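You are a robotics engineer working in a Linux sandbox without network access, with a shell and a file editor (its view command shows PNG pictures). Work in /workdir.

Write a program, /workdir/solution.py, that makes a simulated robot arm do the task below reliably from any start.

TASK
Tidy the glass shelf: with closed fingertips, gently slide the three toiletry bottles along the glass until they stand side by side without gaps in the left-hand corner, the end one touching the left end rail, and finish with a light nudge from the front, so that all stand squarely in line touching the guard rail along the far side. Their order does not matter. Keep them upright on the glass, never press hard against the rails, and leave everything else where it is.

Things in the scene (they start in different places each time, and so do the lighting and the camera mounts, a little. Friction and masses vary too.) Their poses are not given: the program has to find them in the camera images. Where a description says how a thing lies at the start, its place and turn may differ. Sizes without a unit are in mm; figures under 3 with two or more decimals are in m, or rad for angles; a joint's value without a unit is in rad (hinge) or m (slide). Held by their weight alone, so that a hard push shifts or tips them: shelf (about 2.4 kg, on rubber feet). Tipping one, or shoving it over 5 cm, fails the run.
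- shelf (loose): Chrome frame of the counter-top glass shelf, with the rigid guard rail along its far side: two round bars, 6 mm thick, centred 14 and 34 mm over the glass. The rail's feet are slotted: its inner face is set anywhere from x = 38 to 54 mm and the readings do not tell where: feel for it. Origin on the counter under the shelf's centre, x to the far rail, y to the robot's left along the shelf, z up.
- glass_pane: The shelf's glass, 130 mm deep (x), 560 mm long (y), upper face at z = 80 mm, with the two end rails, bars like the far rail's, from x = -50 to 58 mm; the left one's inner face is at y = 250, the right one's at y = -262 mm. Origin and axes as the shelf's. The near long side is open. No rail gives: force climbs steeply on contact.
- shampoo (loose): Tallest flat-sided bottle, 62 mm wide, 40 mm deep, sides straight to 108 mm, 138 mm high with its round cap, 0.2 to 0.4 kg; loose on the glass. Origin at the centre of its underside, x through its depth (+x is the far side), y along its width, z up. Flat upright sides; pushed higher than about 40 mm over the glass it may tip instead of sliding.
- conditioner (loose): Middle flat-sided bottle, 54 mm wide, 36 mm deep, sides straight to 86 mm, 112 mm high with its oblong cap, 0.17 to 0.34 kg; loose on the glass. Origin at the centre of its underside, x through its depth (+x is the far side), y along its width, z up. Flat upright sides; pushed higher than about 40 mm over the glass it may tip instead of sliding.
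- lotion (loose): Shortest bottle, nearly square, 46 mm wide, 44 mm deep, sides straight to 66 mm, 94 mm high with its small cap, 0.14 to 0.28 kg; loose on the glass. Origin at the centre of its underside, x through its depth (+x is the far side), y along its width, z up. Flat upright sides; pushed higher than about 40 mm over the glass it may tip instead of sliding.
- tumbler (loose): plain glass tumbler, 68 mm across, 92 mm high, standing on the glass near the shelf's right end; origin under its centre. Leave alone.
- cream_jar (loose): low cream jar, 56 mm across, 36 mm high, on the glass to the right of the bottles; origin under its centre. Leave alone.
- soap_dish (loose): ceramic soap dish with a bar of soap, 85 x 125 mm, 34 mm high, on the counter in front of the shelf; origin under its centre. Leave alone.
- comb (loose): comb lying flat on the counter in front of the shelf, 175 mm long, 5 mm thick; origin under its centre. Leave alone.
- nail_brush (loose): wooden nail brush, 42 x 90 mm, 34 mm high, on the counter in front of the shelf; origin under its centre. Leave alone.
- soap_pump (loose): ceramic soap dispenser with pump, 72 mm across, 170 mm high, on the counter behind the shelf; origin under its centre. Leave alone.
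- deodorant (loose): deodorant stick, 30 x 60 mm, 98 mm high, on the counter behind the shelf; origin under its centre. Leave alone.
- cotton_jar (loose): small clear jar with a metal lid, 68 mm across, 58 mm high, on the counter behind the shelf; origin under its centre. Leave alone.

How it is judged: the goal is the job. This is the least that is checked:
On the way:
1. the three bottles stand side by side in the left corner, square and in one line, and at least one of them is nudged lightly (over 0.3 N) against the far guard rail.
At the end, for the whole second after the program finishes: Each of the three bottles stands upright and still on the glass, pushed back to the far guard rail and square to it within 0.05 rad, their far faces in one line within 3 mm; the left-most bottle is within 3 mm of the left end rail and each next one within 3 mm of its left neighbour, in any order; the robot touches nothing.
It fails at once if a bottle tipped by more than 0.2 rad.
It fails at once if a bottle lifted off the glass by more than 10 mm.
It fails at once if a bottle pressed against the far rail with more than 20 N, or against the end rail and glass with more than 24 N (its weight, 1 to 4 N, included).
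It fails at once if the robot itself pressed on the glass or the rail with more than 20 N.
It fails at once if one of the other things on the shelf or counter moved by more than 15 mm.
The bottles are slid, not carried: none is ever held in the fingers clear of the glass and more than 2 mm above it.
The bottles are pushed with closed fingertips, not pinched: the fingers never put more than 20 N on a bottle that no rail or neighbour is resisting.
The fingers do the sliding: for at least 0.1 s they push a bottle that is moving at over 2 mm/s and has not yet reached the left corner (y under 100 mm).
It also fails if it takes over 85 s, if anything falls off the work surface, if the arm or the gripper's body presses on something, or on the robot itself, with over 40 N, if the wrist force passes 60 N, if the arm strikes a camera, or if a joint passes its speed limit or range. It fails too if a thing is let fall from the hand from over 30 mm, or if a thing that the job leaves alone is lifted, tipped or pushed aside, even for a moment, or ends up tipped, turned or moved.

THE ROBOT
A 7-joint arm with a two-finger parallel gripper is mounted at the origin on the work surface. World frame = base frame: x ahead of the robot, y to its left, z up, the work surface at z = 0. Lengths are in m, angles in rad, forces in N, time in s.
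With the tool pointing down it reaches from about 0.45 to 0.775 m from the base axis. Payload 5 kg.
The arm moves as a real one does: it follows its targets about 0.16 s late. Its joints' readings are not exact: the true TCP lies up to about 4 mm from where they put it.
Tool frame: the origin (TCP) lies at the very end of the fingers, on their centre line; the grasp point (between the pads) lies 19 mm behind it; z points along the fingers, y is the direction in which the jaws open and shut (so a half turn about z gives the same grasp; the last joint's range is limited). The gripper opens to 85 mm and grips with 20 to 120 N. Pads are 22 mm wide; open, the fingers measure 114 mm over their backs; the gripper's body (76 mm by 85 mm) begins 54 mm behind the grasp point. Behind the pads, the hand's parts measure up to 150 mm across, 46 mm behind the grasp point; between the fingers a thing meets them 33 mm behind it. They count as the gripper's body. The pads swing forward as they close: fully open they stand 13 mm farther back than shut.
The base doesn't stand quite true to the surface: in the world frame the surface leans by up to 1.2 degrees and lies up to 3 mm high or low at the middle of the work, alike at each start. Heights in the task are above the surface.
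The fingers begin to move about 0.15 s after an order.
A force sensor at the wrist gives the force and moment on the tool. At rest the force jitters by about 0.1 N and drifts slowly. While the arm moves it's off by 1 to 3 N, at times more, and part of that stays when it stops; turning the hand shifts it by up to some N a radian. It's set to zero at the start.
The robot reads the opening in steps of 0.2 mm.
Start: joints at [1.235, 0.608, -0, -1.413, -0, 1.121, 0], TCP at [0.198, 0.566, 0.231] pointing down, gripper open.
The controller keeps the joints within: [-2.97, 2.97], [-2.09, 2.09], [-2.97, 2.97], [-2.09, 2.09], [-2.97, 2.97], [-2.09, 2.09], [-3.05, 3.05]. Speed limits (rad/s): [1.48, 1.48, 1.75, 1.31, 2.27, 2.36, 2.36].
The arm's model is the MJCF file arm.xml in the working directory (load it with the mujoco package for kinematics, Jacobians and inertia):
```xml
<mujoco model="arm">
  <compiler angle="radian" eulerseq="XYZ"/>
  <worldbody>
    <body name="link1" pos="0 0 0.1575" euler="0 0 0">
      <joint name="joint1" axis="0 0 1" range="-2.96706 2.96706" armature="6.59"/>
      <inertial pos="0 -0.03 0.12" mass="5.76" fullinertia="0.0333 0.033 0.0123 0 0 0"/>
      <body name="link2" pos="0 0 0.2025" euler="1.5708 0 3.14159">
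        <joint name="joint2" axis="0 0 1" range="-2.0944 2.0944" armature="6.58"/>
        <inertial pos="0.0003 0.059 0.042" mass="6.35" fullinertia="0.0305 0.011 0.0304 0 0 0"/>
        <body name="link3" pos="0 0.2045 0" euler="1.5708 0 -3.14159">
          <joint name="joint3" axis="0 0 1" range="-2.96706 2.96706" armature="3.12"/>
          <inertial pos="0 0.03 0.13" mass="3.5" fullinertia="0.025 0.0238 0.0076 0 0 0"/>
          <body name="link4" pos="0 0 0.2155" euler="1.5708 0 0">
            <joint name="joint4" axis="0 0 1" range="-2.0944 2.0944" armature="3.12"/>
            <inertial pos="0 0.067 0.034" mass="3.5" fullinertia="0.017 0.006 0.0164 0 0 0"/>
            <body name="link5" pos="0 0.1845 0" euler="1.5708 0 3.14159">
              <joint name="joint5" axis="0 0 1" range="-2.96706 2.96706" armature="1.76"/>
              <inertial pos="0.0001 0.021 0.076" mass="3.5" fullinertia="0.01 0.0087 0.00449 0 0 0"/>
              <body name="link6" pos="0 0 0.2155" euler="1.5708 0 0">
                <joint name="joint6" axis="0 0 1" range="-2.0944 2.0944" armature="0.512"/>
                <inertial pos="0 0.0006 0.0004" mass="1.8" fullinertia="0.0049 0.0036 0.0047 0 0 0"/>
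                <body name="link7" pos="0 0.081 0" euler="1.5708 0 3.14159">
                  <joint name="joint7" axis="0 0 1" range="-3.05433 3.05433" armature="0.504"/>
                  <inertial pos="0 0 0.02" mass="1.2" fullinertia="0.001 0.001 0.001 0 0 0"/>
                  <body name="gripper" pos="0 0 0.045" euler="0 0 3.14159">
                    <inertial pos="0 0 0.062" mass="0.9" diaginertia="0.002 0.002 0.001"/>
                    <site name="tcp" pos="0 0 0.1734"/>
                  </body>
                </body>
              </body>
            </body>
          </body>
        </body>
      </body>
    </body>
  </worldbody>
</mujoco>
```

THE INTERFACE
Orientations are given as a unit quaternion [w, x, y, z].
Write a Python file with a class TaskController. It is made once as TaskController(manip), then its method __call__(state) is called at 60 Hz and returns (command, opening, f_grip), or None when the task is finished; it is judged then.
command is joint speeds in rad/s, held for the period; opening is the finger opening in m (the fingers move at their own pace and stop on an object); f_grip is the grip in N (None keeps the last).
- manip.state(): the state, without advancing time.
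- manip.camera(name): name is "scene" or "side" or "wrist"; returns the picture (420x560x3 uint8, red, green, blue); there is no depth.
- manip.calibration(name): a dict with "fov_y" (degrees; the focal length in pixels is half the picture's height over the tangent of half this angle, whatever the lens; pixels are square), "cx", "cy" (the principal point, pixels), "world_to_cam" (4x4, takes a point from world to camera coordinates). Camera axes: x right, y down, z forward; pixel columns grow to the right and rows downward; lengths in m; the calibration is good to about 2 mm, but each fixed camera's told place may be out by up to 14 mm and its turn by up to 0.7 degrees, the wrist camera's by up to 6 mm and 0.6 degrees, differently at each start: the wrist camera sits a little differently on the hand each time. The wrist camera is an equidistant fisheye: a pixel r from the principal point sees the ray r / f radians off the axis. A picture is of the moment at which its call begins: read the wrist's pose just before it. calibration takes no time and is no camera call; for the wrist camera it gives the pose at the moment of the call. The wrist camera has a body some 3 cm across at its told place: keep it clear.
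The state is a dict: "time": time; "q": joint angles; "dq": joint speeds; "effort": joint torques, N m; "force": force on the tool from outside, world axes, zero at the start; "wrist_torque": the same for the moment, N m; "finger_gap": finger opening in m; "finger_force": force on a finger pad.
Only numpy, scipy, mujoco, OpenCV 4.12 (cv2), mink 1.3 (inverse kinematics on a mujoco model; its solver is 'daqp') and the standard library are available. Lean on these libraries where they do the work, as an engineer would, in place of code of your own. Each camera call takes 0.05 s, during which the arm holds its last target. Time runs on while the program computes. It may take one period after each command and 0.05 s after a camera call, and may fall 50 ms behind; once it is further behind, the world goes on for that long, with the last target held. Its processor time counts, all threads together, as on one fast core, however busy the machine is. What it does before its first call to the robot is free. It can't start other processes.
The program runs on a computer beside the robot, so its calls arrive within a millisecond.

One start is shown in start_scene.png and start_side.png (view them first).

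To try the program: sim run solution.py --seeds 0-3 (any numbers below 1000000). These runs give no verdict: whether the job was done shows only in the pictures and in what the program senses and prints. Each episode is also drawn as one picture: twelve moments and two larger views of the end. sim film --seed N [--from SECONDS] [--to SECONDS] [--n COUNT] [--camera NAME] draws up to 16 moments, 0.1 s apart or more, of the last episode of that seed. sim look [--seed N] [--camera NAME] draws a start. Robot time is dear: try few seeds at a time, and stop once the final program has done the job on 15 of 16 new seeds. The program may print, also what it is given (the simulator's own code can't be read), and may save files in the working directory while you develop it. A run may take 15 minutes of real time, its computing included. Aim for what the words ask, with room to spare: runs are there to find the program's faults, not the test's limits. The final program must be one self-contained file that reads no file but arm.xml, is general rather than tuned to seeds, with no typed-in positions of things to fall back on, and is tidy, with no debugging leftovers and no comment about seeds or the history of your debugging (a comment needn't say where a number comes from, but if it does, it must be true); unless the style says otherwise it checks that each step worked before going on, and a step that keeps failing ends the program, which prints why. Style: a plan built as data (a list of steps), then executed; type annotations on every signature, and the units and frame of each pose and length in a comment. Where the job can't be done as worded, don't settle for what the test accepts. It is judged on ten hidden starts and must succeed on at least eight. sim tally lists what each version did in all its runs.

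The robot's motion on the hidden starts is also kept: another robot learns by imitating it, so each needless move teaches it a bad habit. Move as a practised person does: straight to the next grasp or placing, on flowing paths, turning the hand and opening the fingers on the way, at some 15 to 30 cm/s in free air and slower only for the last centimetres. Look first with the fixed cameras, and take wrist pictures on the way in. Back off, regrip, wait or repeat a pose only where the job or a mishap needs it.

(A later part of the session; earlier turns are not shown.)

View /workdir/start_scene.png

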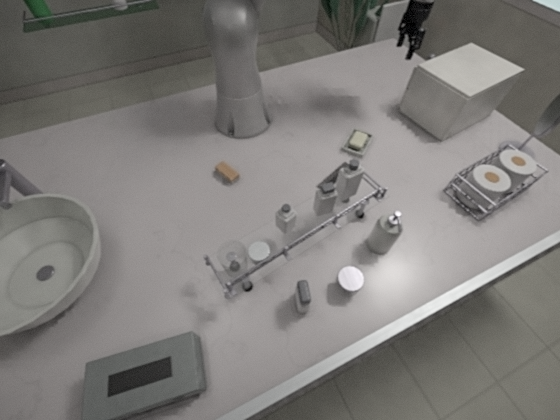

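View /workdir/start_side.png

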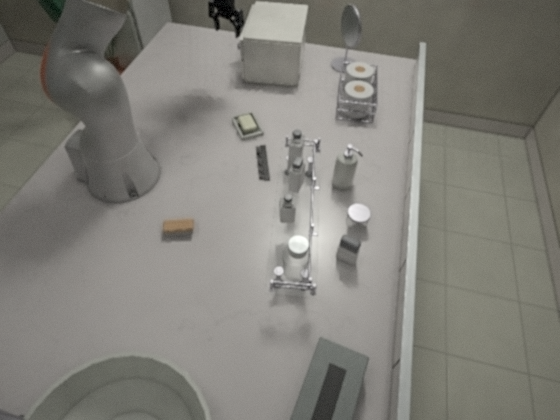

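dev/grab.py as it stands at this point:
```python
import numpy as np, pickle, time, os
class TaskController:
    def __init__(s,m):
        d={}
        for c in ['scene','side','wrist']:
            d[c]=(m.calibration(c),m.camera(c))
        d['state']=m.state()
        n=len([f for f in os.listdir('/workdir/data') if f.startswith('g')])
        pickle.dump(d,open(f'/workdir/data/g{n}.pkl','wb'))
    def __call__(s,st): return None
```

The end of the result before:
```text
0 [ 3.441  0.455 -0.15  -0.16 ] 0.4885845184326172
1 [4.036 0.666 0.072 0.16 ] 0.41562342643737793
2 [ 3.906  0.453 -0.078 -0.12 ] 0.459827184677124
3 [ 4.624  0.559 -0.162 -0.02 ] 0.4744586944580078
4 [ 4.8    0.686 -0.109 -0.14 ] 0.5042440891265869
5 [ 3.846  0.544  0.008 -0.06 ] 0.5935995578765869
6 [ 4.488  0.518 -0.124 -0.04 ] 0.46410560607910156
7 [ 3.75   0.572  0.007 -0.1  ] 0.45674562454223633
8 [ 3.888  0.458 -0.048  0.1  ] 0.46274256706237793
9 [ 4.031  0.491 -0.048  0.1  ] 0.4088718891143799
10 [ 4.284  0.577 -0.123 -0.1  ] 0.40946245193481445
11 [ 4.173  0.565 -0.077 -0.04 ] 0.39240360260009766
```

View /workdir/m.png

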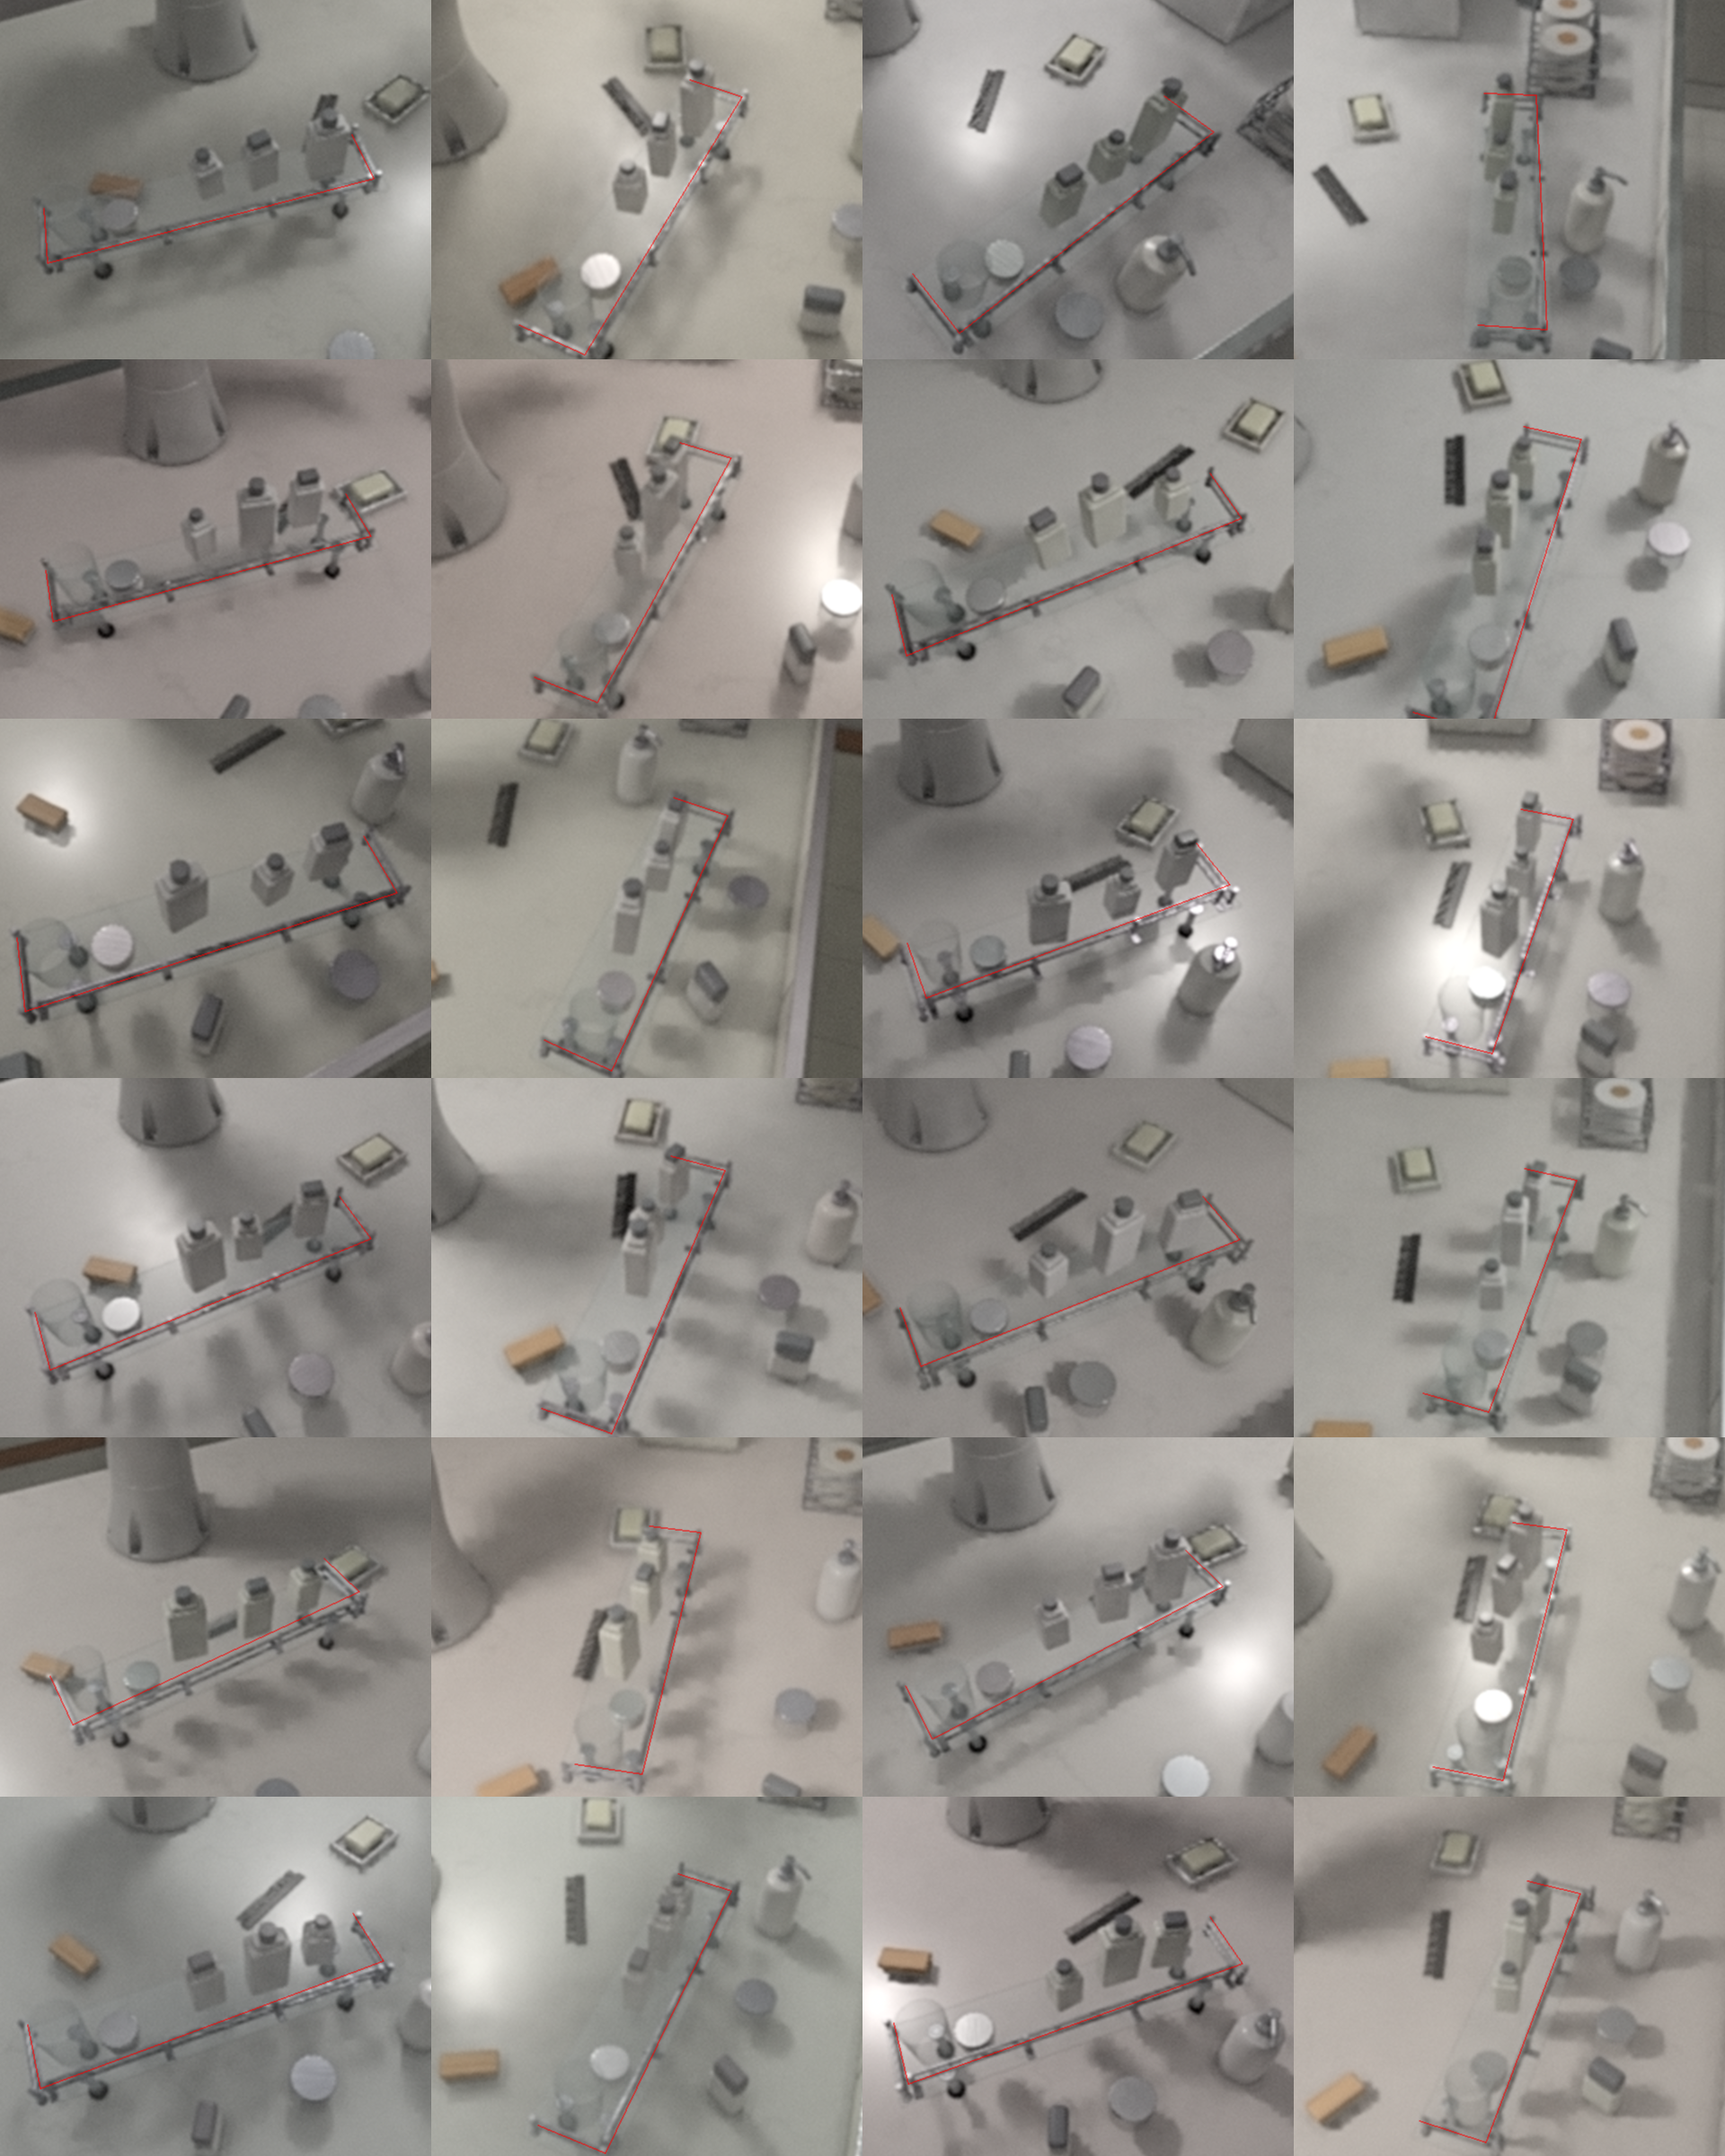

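```bash
cd /workdir; cat > dev/probe_head.py <<'E'
import mujoco, mink, pickle, os
from scipy.spatial.transform import Rotation as Rot, Slerp
cv2.setNumThreads(1)
DOWN=np.diag([1.,-1,-1])
def hand(yaw,t,r): return Rz(yaw)@Rot.from_euler('x',r).as_matrix()@Rot.from_euler('y',-t).as_matrix()@DOWN
class Base:
    def __init__(s,m):
        s.m=m;s.model=mujoco.MjModel.from_xml_path('arm.xml');s.cfg=mink.Configuration(s.model);s.d=mujoco.MjData(s.model)
        s.task=mink.FrameTask('tcp','site',1.,.3);s.post=mink.PostureTask(s.model,[1e-3,1e-3,1e-2,1e-3,1e-3,1e-3,1e-3],gain=.05)
        s.lim=[mink.ConfigurationLimit(s.model,min_distance_from_limits=.02)]
        s.st=m.state();s.q=s.st['q'].copy();s.cfg.update(s.q);s.log=[];s.pics=[];s.gen=s.run()
    def fk(s,q):
        s.d.qpos[:]=q;mujoco.mj_kinematics(s.model,s.d);return s.d.site_xpos[0].copy(),s.d.site_xmat[0].reshape(3,3).copy()
    def servo(s,p,R):
        s.task.set_target(mink.SE3.from_rotation_and_translation(mink.SO3.from_matrix(R),p))
        q=s.q.copy();q[2]=0;s.post.set_target(q)
        v=mink.solve_ik(s.cfg,[s.task,s.post],1/60,'daqp',1e-6,limits=s.lim)
        v/=max(1,np.abs(v).max()/1.1);s.q=s.q+v/60;s.cfg.update(s.q);return v
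    def move(s,p,R,T):
        p0,R0=s.fk(s.q);sl=Slerp([0,1],Rot.from_matrix([R0,R]))
        for u in np.linspace(0,1,int(T*60))[1:]:
            u=u*u*(3-2*u);yield s.servo(p0+(p-p0)*u,sl(u).as_matrix())
    def wait(s,T):
        for _ in range(int(T*60)): yield np.zeros(7)
    def snap(s,c):
        st=s.m.state();cal=s.m.calibration(c);s.pics.append((c,cal,s.m.camera(c),s.fk(st['q']),st))
    def __call__(s,st):
        s.st=st;v=next(s.gen,None)
        s.log.append(np.r_[st['time'],st['q'],s.q,st['force'],st['wrist_torque'],st['finger_gap']])
        if v is None:
            n=len([f for f in os.listdir('/workdir/data') if f.startswith(s.tag)])
            pickle.dump((s.pics,np.array(s.log),s.b),open(f'/workdir/data/{s.tag}{n}.pkl','wb'));return None
        return v,0.,40.
E
cat > dev/p1.py <<'E'
class TaskController(Base):
    tag='a'
    def run(s):
        s.snap('scene');s.snap('side');b=s.b=find_shelf([(p[1],p[2]) for p in s.pics]);yaw=b[3]
        W=lambda x,y,z:Rz(yaw)@[x,y,z]+[b[1],b[2],.08]
        yield from s.move(W(-.07,.2,.25),hand(yaw,.05,.0),2.5);yield from s.wait(.4);s.snap('wrist')
        yield from s.move(W(-.07,.1,.22),hand(yaw,.1,.2),1);yield from s.wait(.4);s.snap('wrist')
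        yield from s.move(W(-.08,.05,.16),hand(yaw,.24,.4),1);yield from s.wait(.4);s.snap('wrist')
        yield from s.move(W(-.1,.0,.08),hand(yaw,.24,.5),1);yield from s.wait(.4);s.snap('wrist')
        yield from s.move(W(-.08,.0,.25),hand(yaw,.1,.2),1)
        C=np.linalg.inv(s.pics[0][1]['world_to_cam']);c=C[:3,3]+.26*C[:3,2];z=C[:3,1]
        for x in (-C[:3,2],-C[:3,0]):
            R=np.c_[x,np.cross(z,x),z]
            yield from s.move(c+.075*z,R,2.5);yield from s.wait(.6);s.snap('scene');s.snap('wrist')
E
(sed '/^if __name__/,$d' dev/coarse.py; cat dev/probe_head.py dev/p1.py) > dev/run.py; time sim run dev/run.py --seeds 3-3
python -c "
import pickle,cv2,numpy as np
P,L,b=pickle.load(open('data/a0.pkl','rb'))
f=lambda i:cv2.resize((255*(P[i][2][...,::-1]/255.)**.8).astype(np.uint8),None,fx=1.7,fy=1.7,interpolation=cv2.INTER_CUBIC)
cv2.imwrite('m.png',np.vstack([np.hstack([f(2),f(3)]),np.hstack([f(4),f(5)]),np.hstack([f(6),f(8)])]))"
```

View /workdir/m.png

```text
seed 3: ran (16.1 s, 0.12 s of it while the program computed)
  peaks (forces smoothed over 0.04 s; joint_speed as a share of its limit): {'wrist_N': 1.85, 'joint_speed': 0.53}
seed 3 drawn, picture: /workdir/pics/film_13_3.png
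1 run

real	0m44.228s
user	0m0.067s
sys	0m0.033s
```

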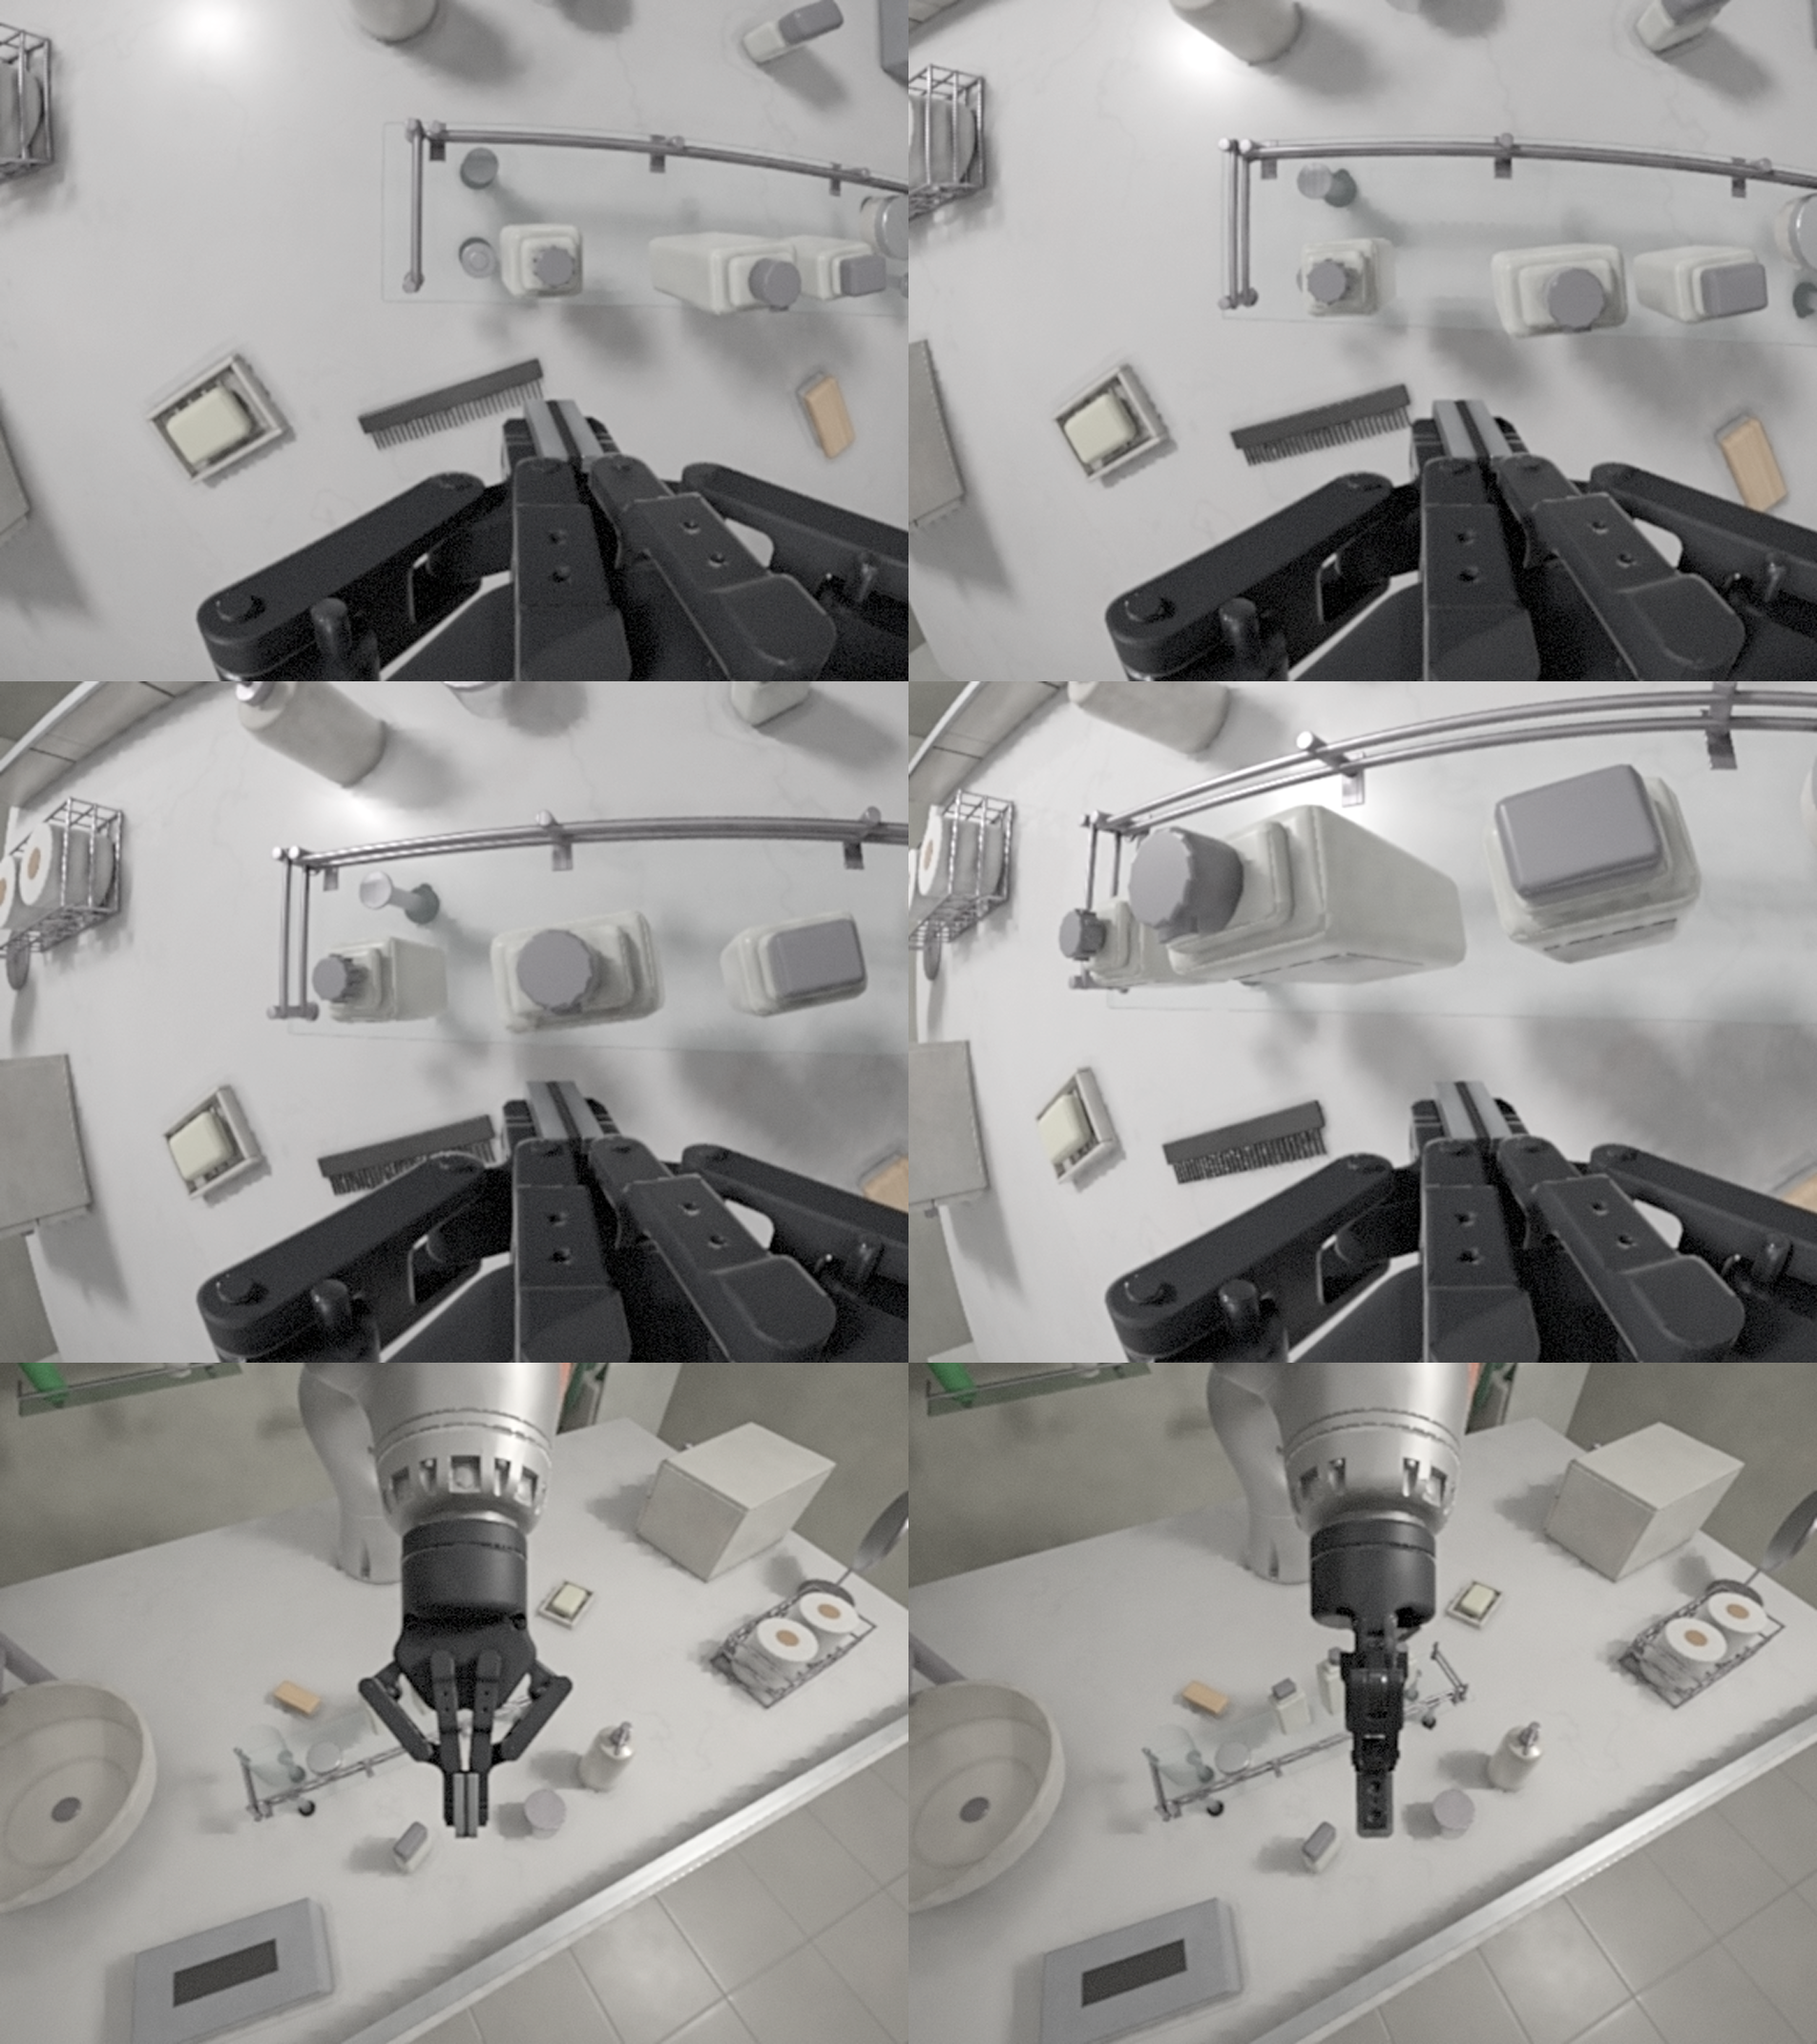

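```bash
cd /workdir; python -c "
import pickle,cv2,numpy as np
np.set_printoptions(precision=4,suppress=True,linewidth=150)
P,L,b=pickle.load(open('data/a0.pkl','rb'))
f=lambda i,x,y,w,h,k:cv2.resize(P[i][2][y:y+h,x:x+w,::-1],None,fx=k,fy=k,interpolation=cv2.INTER_CUBIC)
cv2.imwrite('m.png',np.vstack([f(4,150,60,400,170,4),f(5,80,20,400,170,4),np.hstack([f(4,290,230,100,75,8),f(6,238,225,100,75,8)])]))
t=L[:,0];q=L[:,1:8];c=L[:,8:15]
for j in range(7):
  e=[np.std(np.interp(t-d,t,c[:,j])-q[:,j]) for d in np.arange(.05,.25,.005)];print(j,.05+.005*np.argmin(e),min(e),(q-c)[-1,j])
print(L[::20][:,[0,15,16,17,21]])
print(L[140:180:2,[0,1,8,2,9]])
"
```

View /workdir/m.png

```text
0 0.165 0.0018622989989158184 -5.676728171341572e-05
1 0.165 0.0014127337300070915 -2.5567432699880044e-06
2 0.165 8.65711995849789e-05 3.36168005215208e-05
3 0.165 0.0015019038084361199 1.4777385653141906e-05
4 0.165 0.0023217899589164453 -6.279206089115918e-05
5 0.165 0.0014643034279753285 -1.1437080380316544e-05
6 0.165 0.0034766578354652696 2.94140494832007e-05
[[ 0.      0.      0.      0.      0.0855]
 [ 0.55   -0.1853  1.3861  0.6852  0.0615]
 [ 0.8833  0.2371  2.2715 -0.3782  0.0097]
 [ 1.2167 -0.9058 -0.2178 -0.9926  0.    ]
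 [ 1.55    0.9798 -2.9149 -0.6285  0.    ]
 [ 1.8833  0.2302 -2.4011 -2.5206  0.    ]
 [ 2.2167  0.6436 -2.0433  0.7693  0.    ]
 [ 2.55   -0.4971 -2.3793  0.638   0.    ]
 [ 2.8833  0.1211 -1.6904 -0.1321  0.    ]
 [ 3.2667  0.5015 -0.5111  0.1859  0.    ]
 [ 3.6    -0.6259 -0.4149  0.7534  0.    ]
 [ 3.9333  0.5602 -0.6189  0.9668  0.    ]
 [ 4.2667  0.8598 -1.6455 -0.332   0.    ]
 [ 4.65    0.1368 -1.1019  0.1479  0.    ]
 [ 4.9833  0.1512 -0.4786 -0.0132  0.    ]
 [ 5.3167  0.8247 -2.4618  0.2251  0.    ]
 [ 5.65    0.2149 -1.7989 -0.1595  0.    ]
 [ 6.0333  0.2845 -1.1991  0.1925  0.    ]
 [ 6.3667  0.1631  0.0738  0.2058  0.    ]
 [ 6.7    -0.2834 -0.1165 -0.3762  0.    ]
 [ 7.0333  0.1649 -2.4753 -1.1771  0.    ]
 [ 7.3667  0.2371 -1.173  -0.0353  0.    ]
 [ 7.75   -0.6692 -1.6399 -1.8253  0.    ]
 [ 8.0833  1.5113 -0.5009  0.2887  0.    ]
 [ 8.4167  0.3753 -1.6803  1.353   0.    ]
 [ 8.75   -0.3287 -1.0774 -0.7033  0.    ]
 [ 9.0833  0.6707  0.2391 -0.5859  0.    ]
 [ 9.4167 -2.3021 -0.4436  0.5611  0.    ]
 [ 9.75    1.1073 -0.9501  1.3594  0.    ]
 [10.0833  0.6736 -0.2434 -0.2934  0.    ]
 [10.4167 -1.2613 -2.4932 -0.8034  0.    ]
 [10.75    0.3814 -0.4287 -0.3584  0.    ]
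 [11.0833 -0.1529 -1.0685  0.1108  0.    ]
 [11.4167 -0.4702 -1.6294  0.5728  0.    ]
 [11.85   -0.4475 -1.398   0.1736  0.    ]
 [12.1833 -1.1631 -1.9096  0.9054  0.    ]
 [12.5167 -0.6677 -2.3129  0.7007  0.    ]
 [12.85   -1.254  -2.1659 -0.2327  0.    ]
 [13.1833 -1.1149 -1.5227 -0.3592  0.    ]
 [13.5167 -1.4049 -2.3802 -0.9911  0.    ]
 [13.85   -1.6106 -2.4764 -0.6212  0.    ]
 [14.1833 -1.8073 -1.459  -0.4928  0.    ]
 [14.5167 -1.4478 -1.7228 -0.509   0.    ]]
[[2.55   0.1348 0.0949 0.233  0.2465]
 [2.5833 0.1254 0.0907 0.2361 0.2481]
 [2.6167 0.117  0.0877 0.2389 0.2493]
 [2.65   0.1096 0.0857 0.2415 0.25  ]
 [2.6833 0.1033 0.085  0.2436 0.2502]
 [2.7167 0.0982 0.085  0.2455 0.2502]
 [2.75   0.0941 0.085  0.247  0.2502]
 [2.7833 0.0912 0.085  0.248  0.2502]
 [2.8167 0.089  0.085  0.2488 0.2502]
 [2.85   0.0877 0.085  0.2493 0.2502]
 [2.8833 0.0867 0.085  0.2496 0.2502]
 [2.9167 0.0861 0.085  0.2498 0.2502]
 [2.95   0.0858 0.085  0.2499 0.2502]
 [2.9833 0.0855 0.085  0.2501 0.2502]
 [3.0167 0.0853 0.085  0.2501 0.2502]
 [3.05   0.0852 0.085  0.2501 0.2502]
 [3.0833 0.0851 0.085  0.2502 0.2502]
 [3.1667 0.0851 0.0838 0.2502 0.2501]
 [3.2    0.085  0.0805 0.2503 0.2497]
 [3.2333 0.0848 0.0752 0.2502 0.249 ]]
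```

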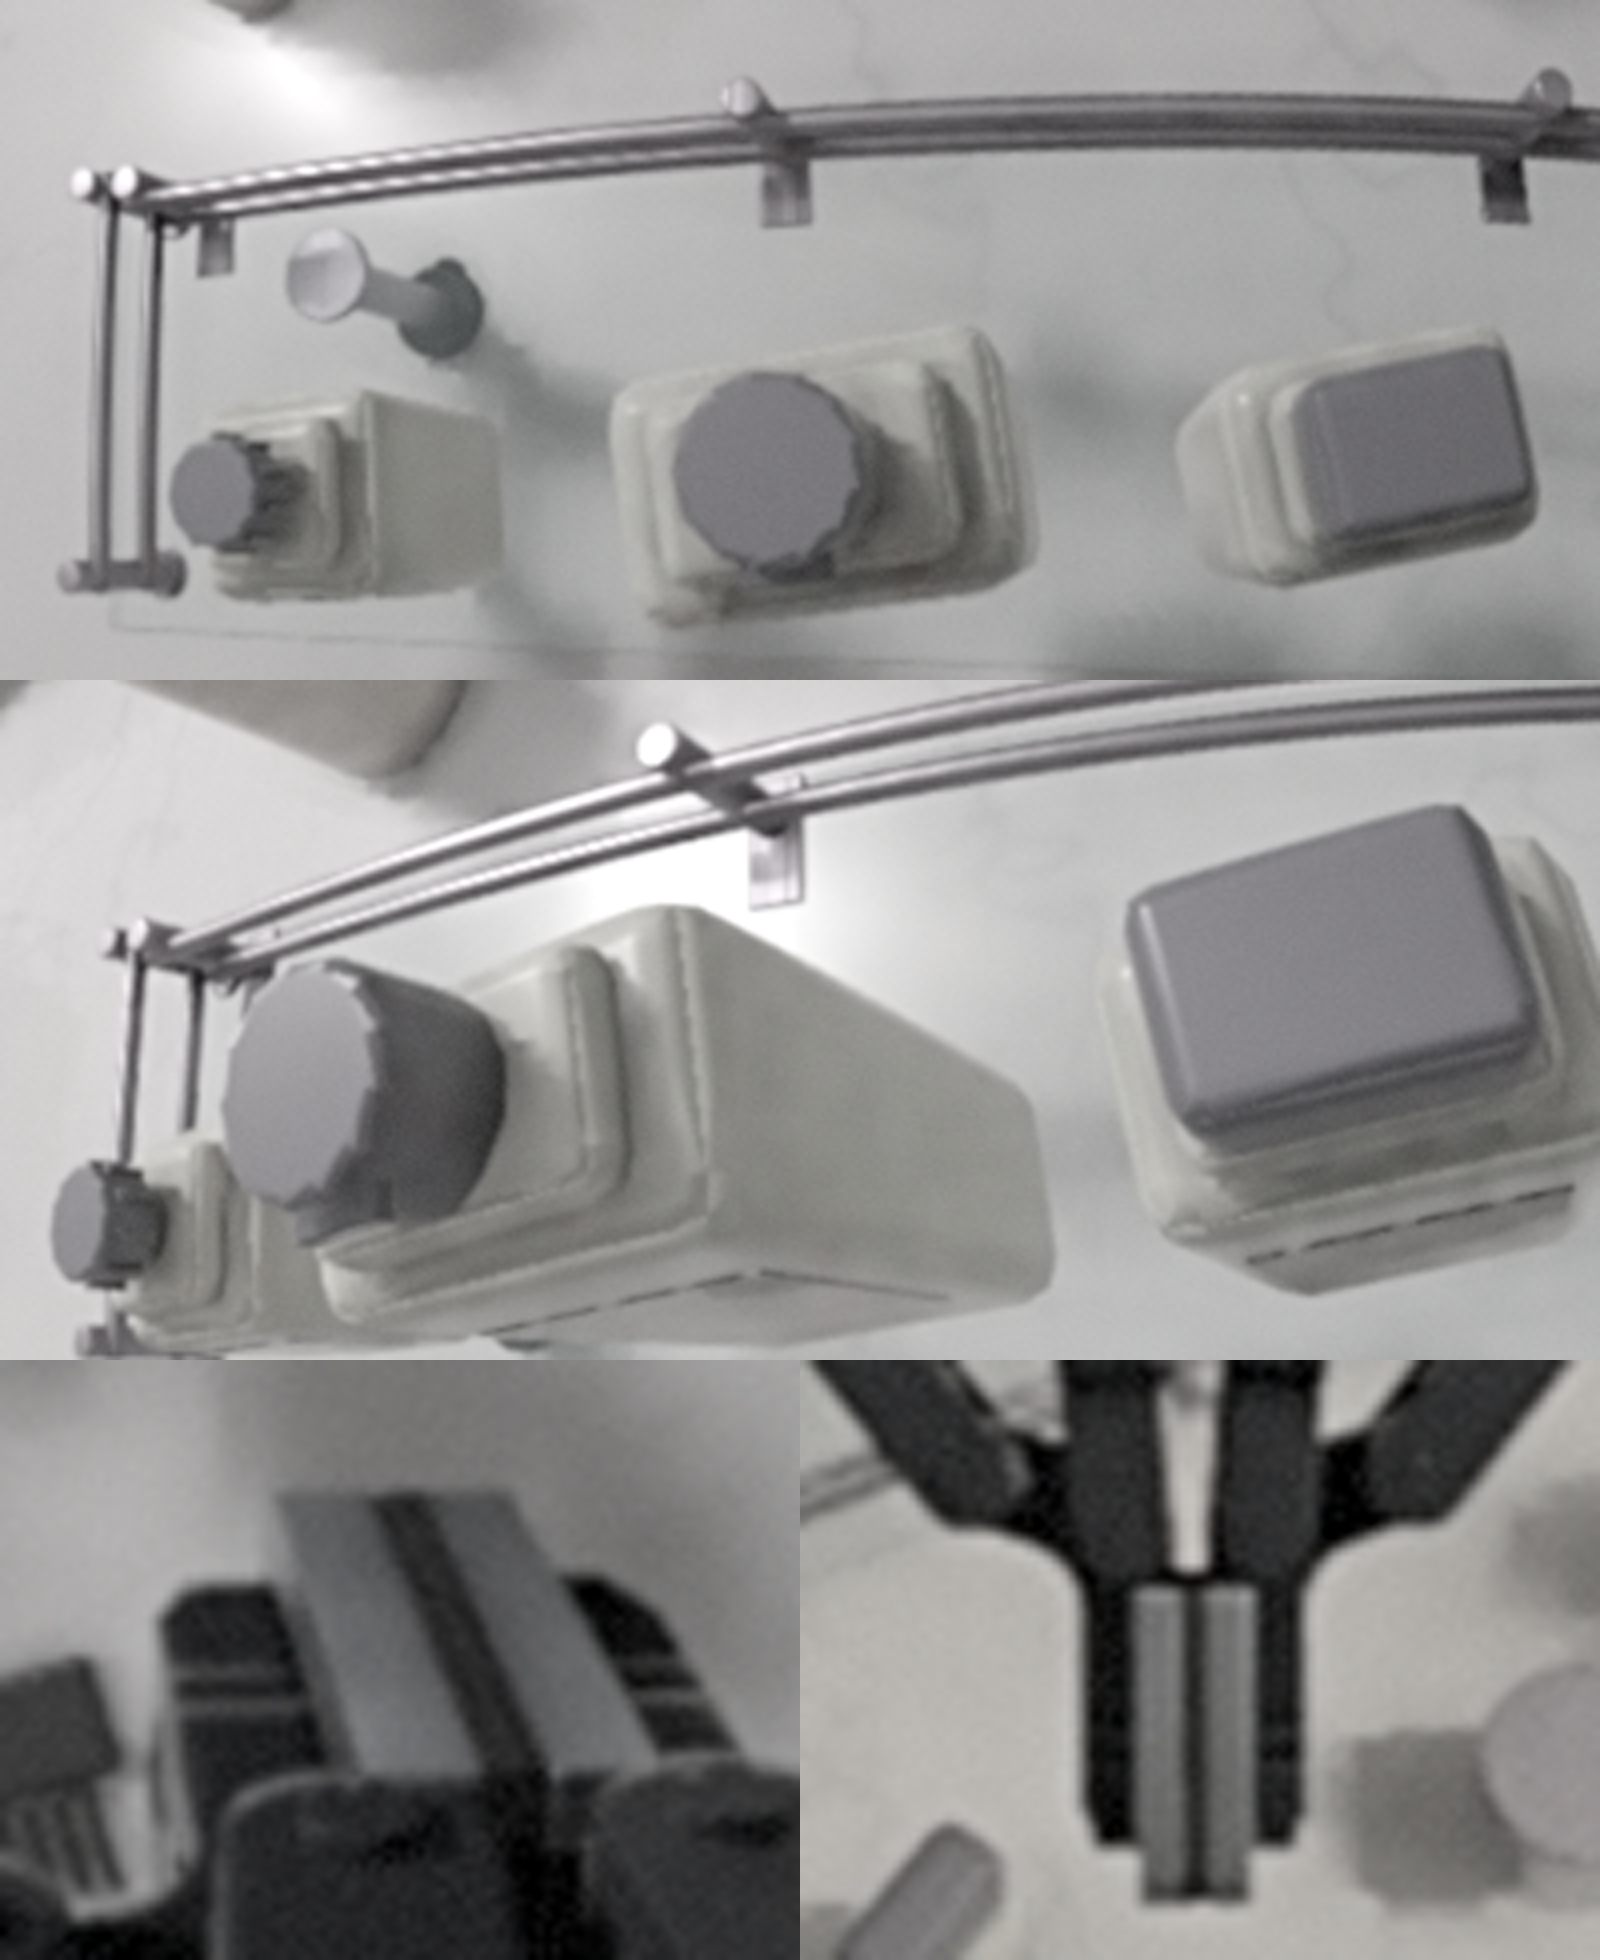

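```bash
cd /workdir; cat > dev/p2.py <<'E'
from scipy.interpolate import CubicSpline
class TaskController(Base):
    tag='b'
    def run(s):
        s.snap('scene');s.snap('side');b=s.b=find_shelf([(p[1],p[2]) for p in s.pics]);yaw=b[3]
        W=lambda x,y,z:Rz(yaw)@[x,y,z]+[b[1],b[2],.08]
        p0,R0=s.fk(s.q);P=np.array([p0,W(-.10,.33,.22),W(-.06,.09,.20)]);d=np.r_[0,np.cumsum(np.linalg.norm(np.diff(P,axis=0),axis=1))]
        c=CubicSpline(d,P,bc_type='natural');sl=Slerp(d,Rot.from_matrix([R0,hand(yaw,.1,0),hand(yaw,.1,.15)]))
        ys=[.33,.25,.17,.10];T=d[-1]/.2;u=np.linspace(0,1,int(T*60))[1:]
        for k in list(u)+[1]*40:
            k=min(k*k*(3-2*k),1)*d[-1];yield s.servo(c(k),sl(k).as_matrix())
            if ys and ((s.fk(s.st['q'])[0]-W(0,0,0))@Rz(yaw))[1]<ys[0]: ys.pop(0);s.snap('wrist')
            if not ys: break
E
(sed '/^if __name__/,$d' dev/coarse.py; cat dev/probe_head.py dev/p2.py) > dev/run.py; for s in 0 1 2 4 5 7 8 9; do sim run dev/run.py --seeds $s-$s | head -2; done
python -c "
import pickle,cv2,numpy as np
R=[]
for i in range(8):
  P,L,b=pickle.load(open(f'data/b{i}.pkl','rb'));R.append(np.hstack([p[2][:300,:,::-1] for p in P[2:]]))
cv2.imwrite('m.png',np.vstack(R))"
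```

View /workdir/m.png

```text
seed 0: ran (5.11 s, 0.19 s of it while the program computed)
  peaks (forces smoothed over 0.04 s; joint_speed as a share of its limit): {'wrist_N': 2.73, 'joint_speed': 0.48}
seed 1: ran (4.81 s, 0.19 s of it while the program computed)
  peaks (forces smoothed over 0.04 s; joint_speed as a share of its limit): {'wrist_N': 2.77, 'joint_speed': 0.34}
seed 2: ran (4.76 s, 0.17 s of it while the program computed)
  peaks (forces smoothed over 0.04 s; joint_speed as a share of its limit): {'wrist_N': 2.81, 'joint_speed': 0.47}
seed 4: ran (5.68 s, 0.2 s of it while the program computed)
  peaks (forces smoothed over 0.04 s; joint_speed as a share of its limit): {'wrist_N': 2.57, 'joint_speed': 0.3}
seed 5: ran (4.69 s, 0.17 s of it while the program computed)
  peaks (forces smoothed over 0.04 s; joint_speed as a share of its limit): {'wrist_N': 2.77, 'joint_speed': 0.37}
seed 7: ran (4.95 s, 0.28 s of it while the program computed)
  peaks (forces smoothed over 0.04 s; joint_speed as a share of its limit): {'wrist_N': 2.71, 'joint_speed': 0.34}
seed 8: ran (4.61 s, 0.21 s of it while the program computed)
  peaks (forces smoothed over 0.04 s; joint_speed as a share of its limit): {'wrist_N': 2.83, 'joint_speed': 0.55}
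seed 9: ran (4.66 s, 0.19 s of it while the program computed)
  peaks (forces smoothed over 0.04 s; joint_speed as a share of its limit): {'wrist_N': 2.83, 'joint_speed': 0.51}
```

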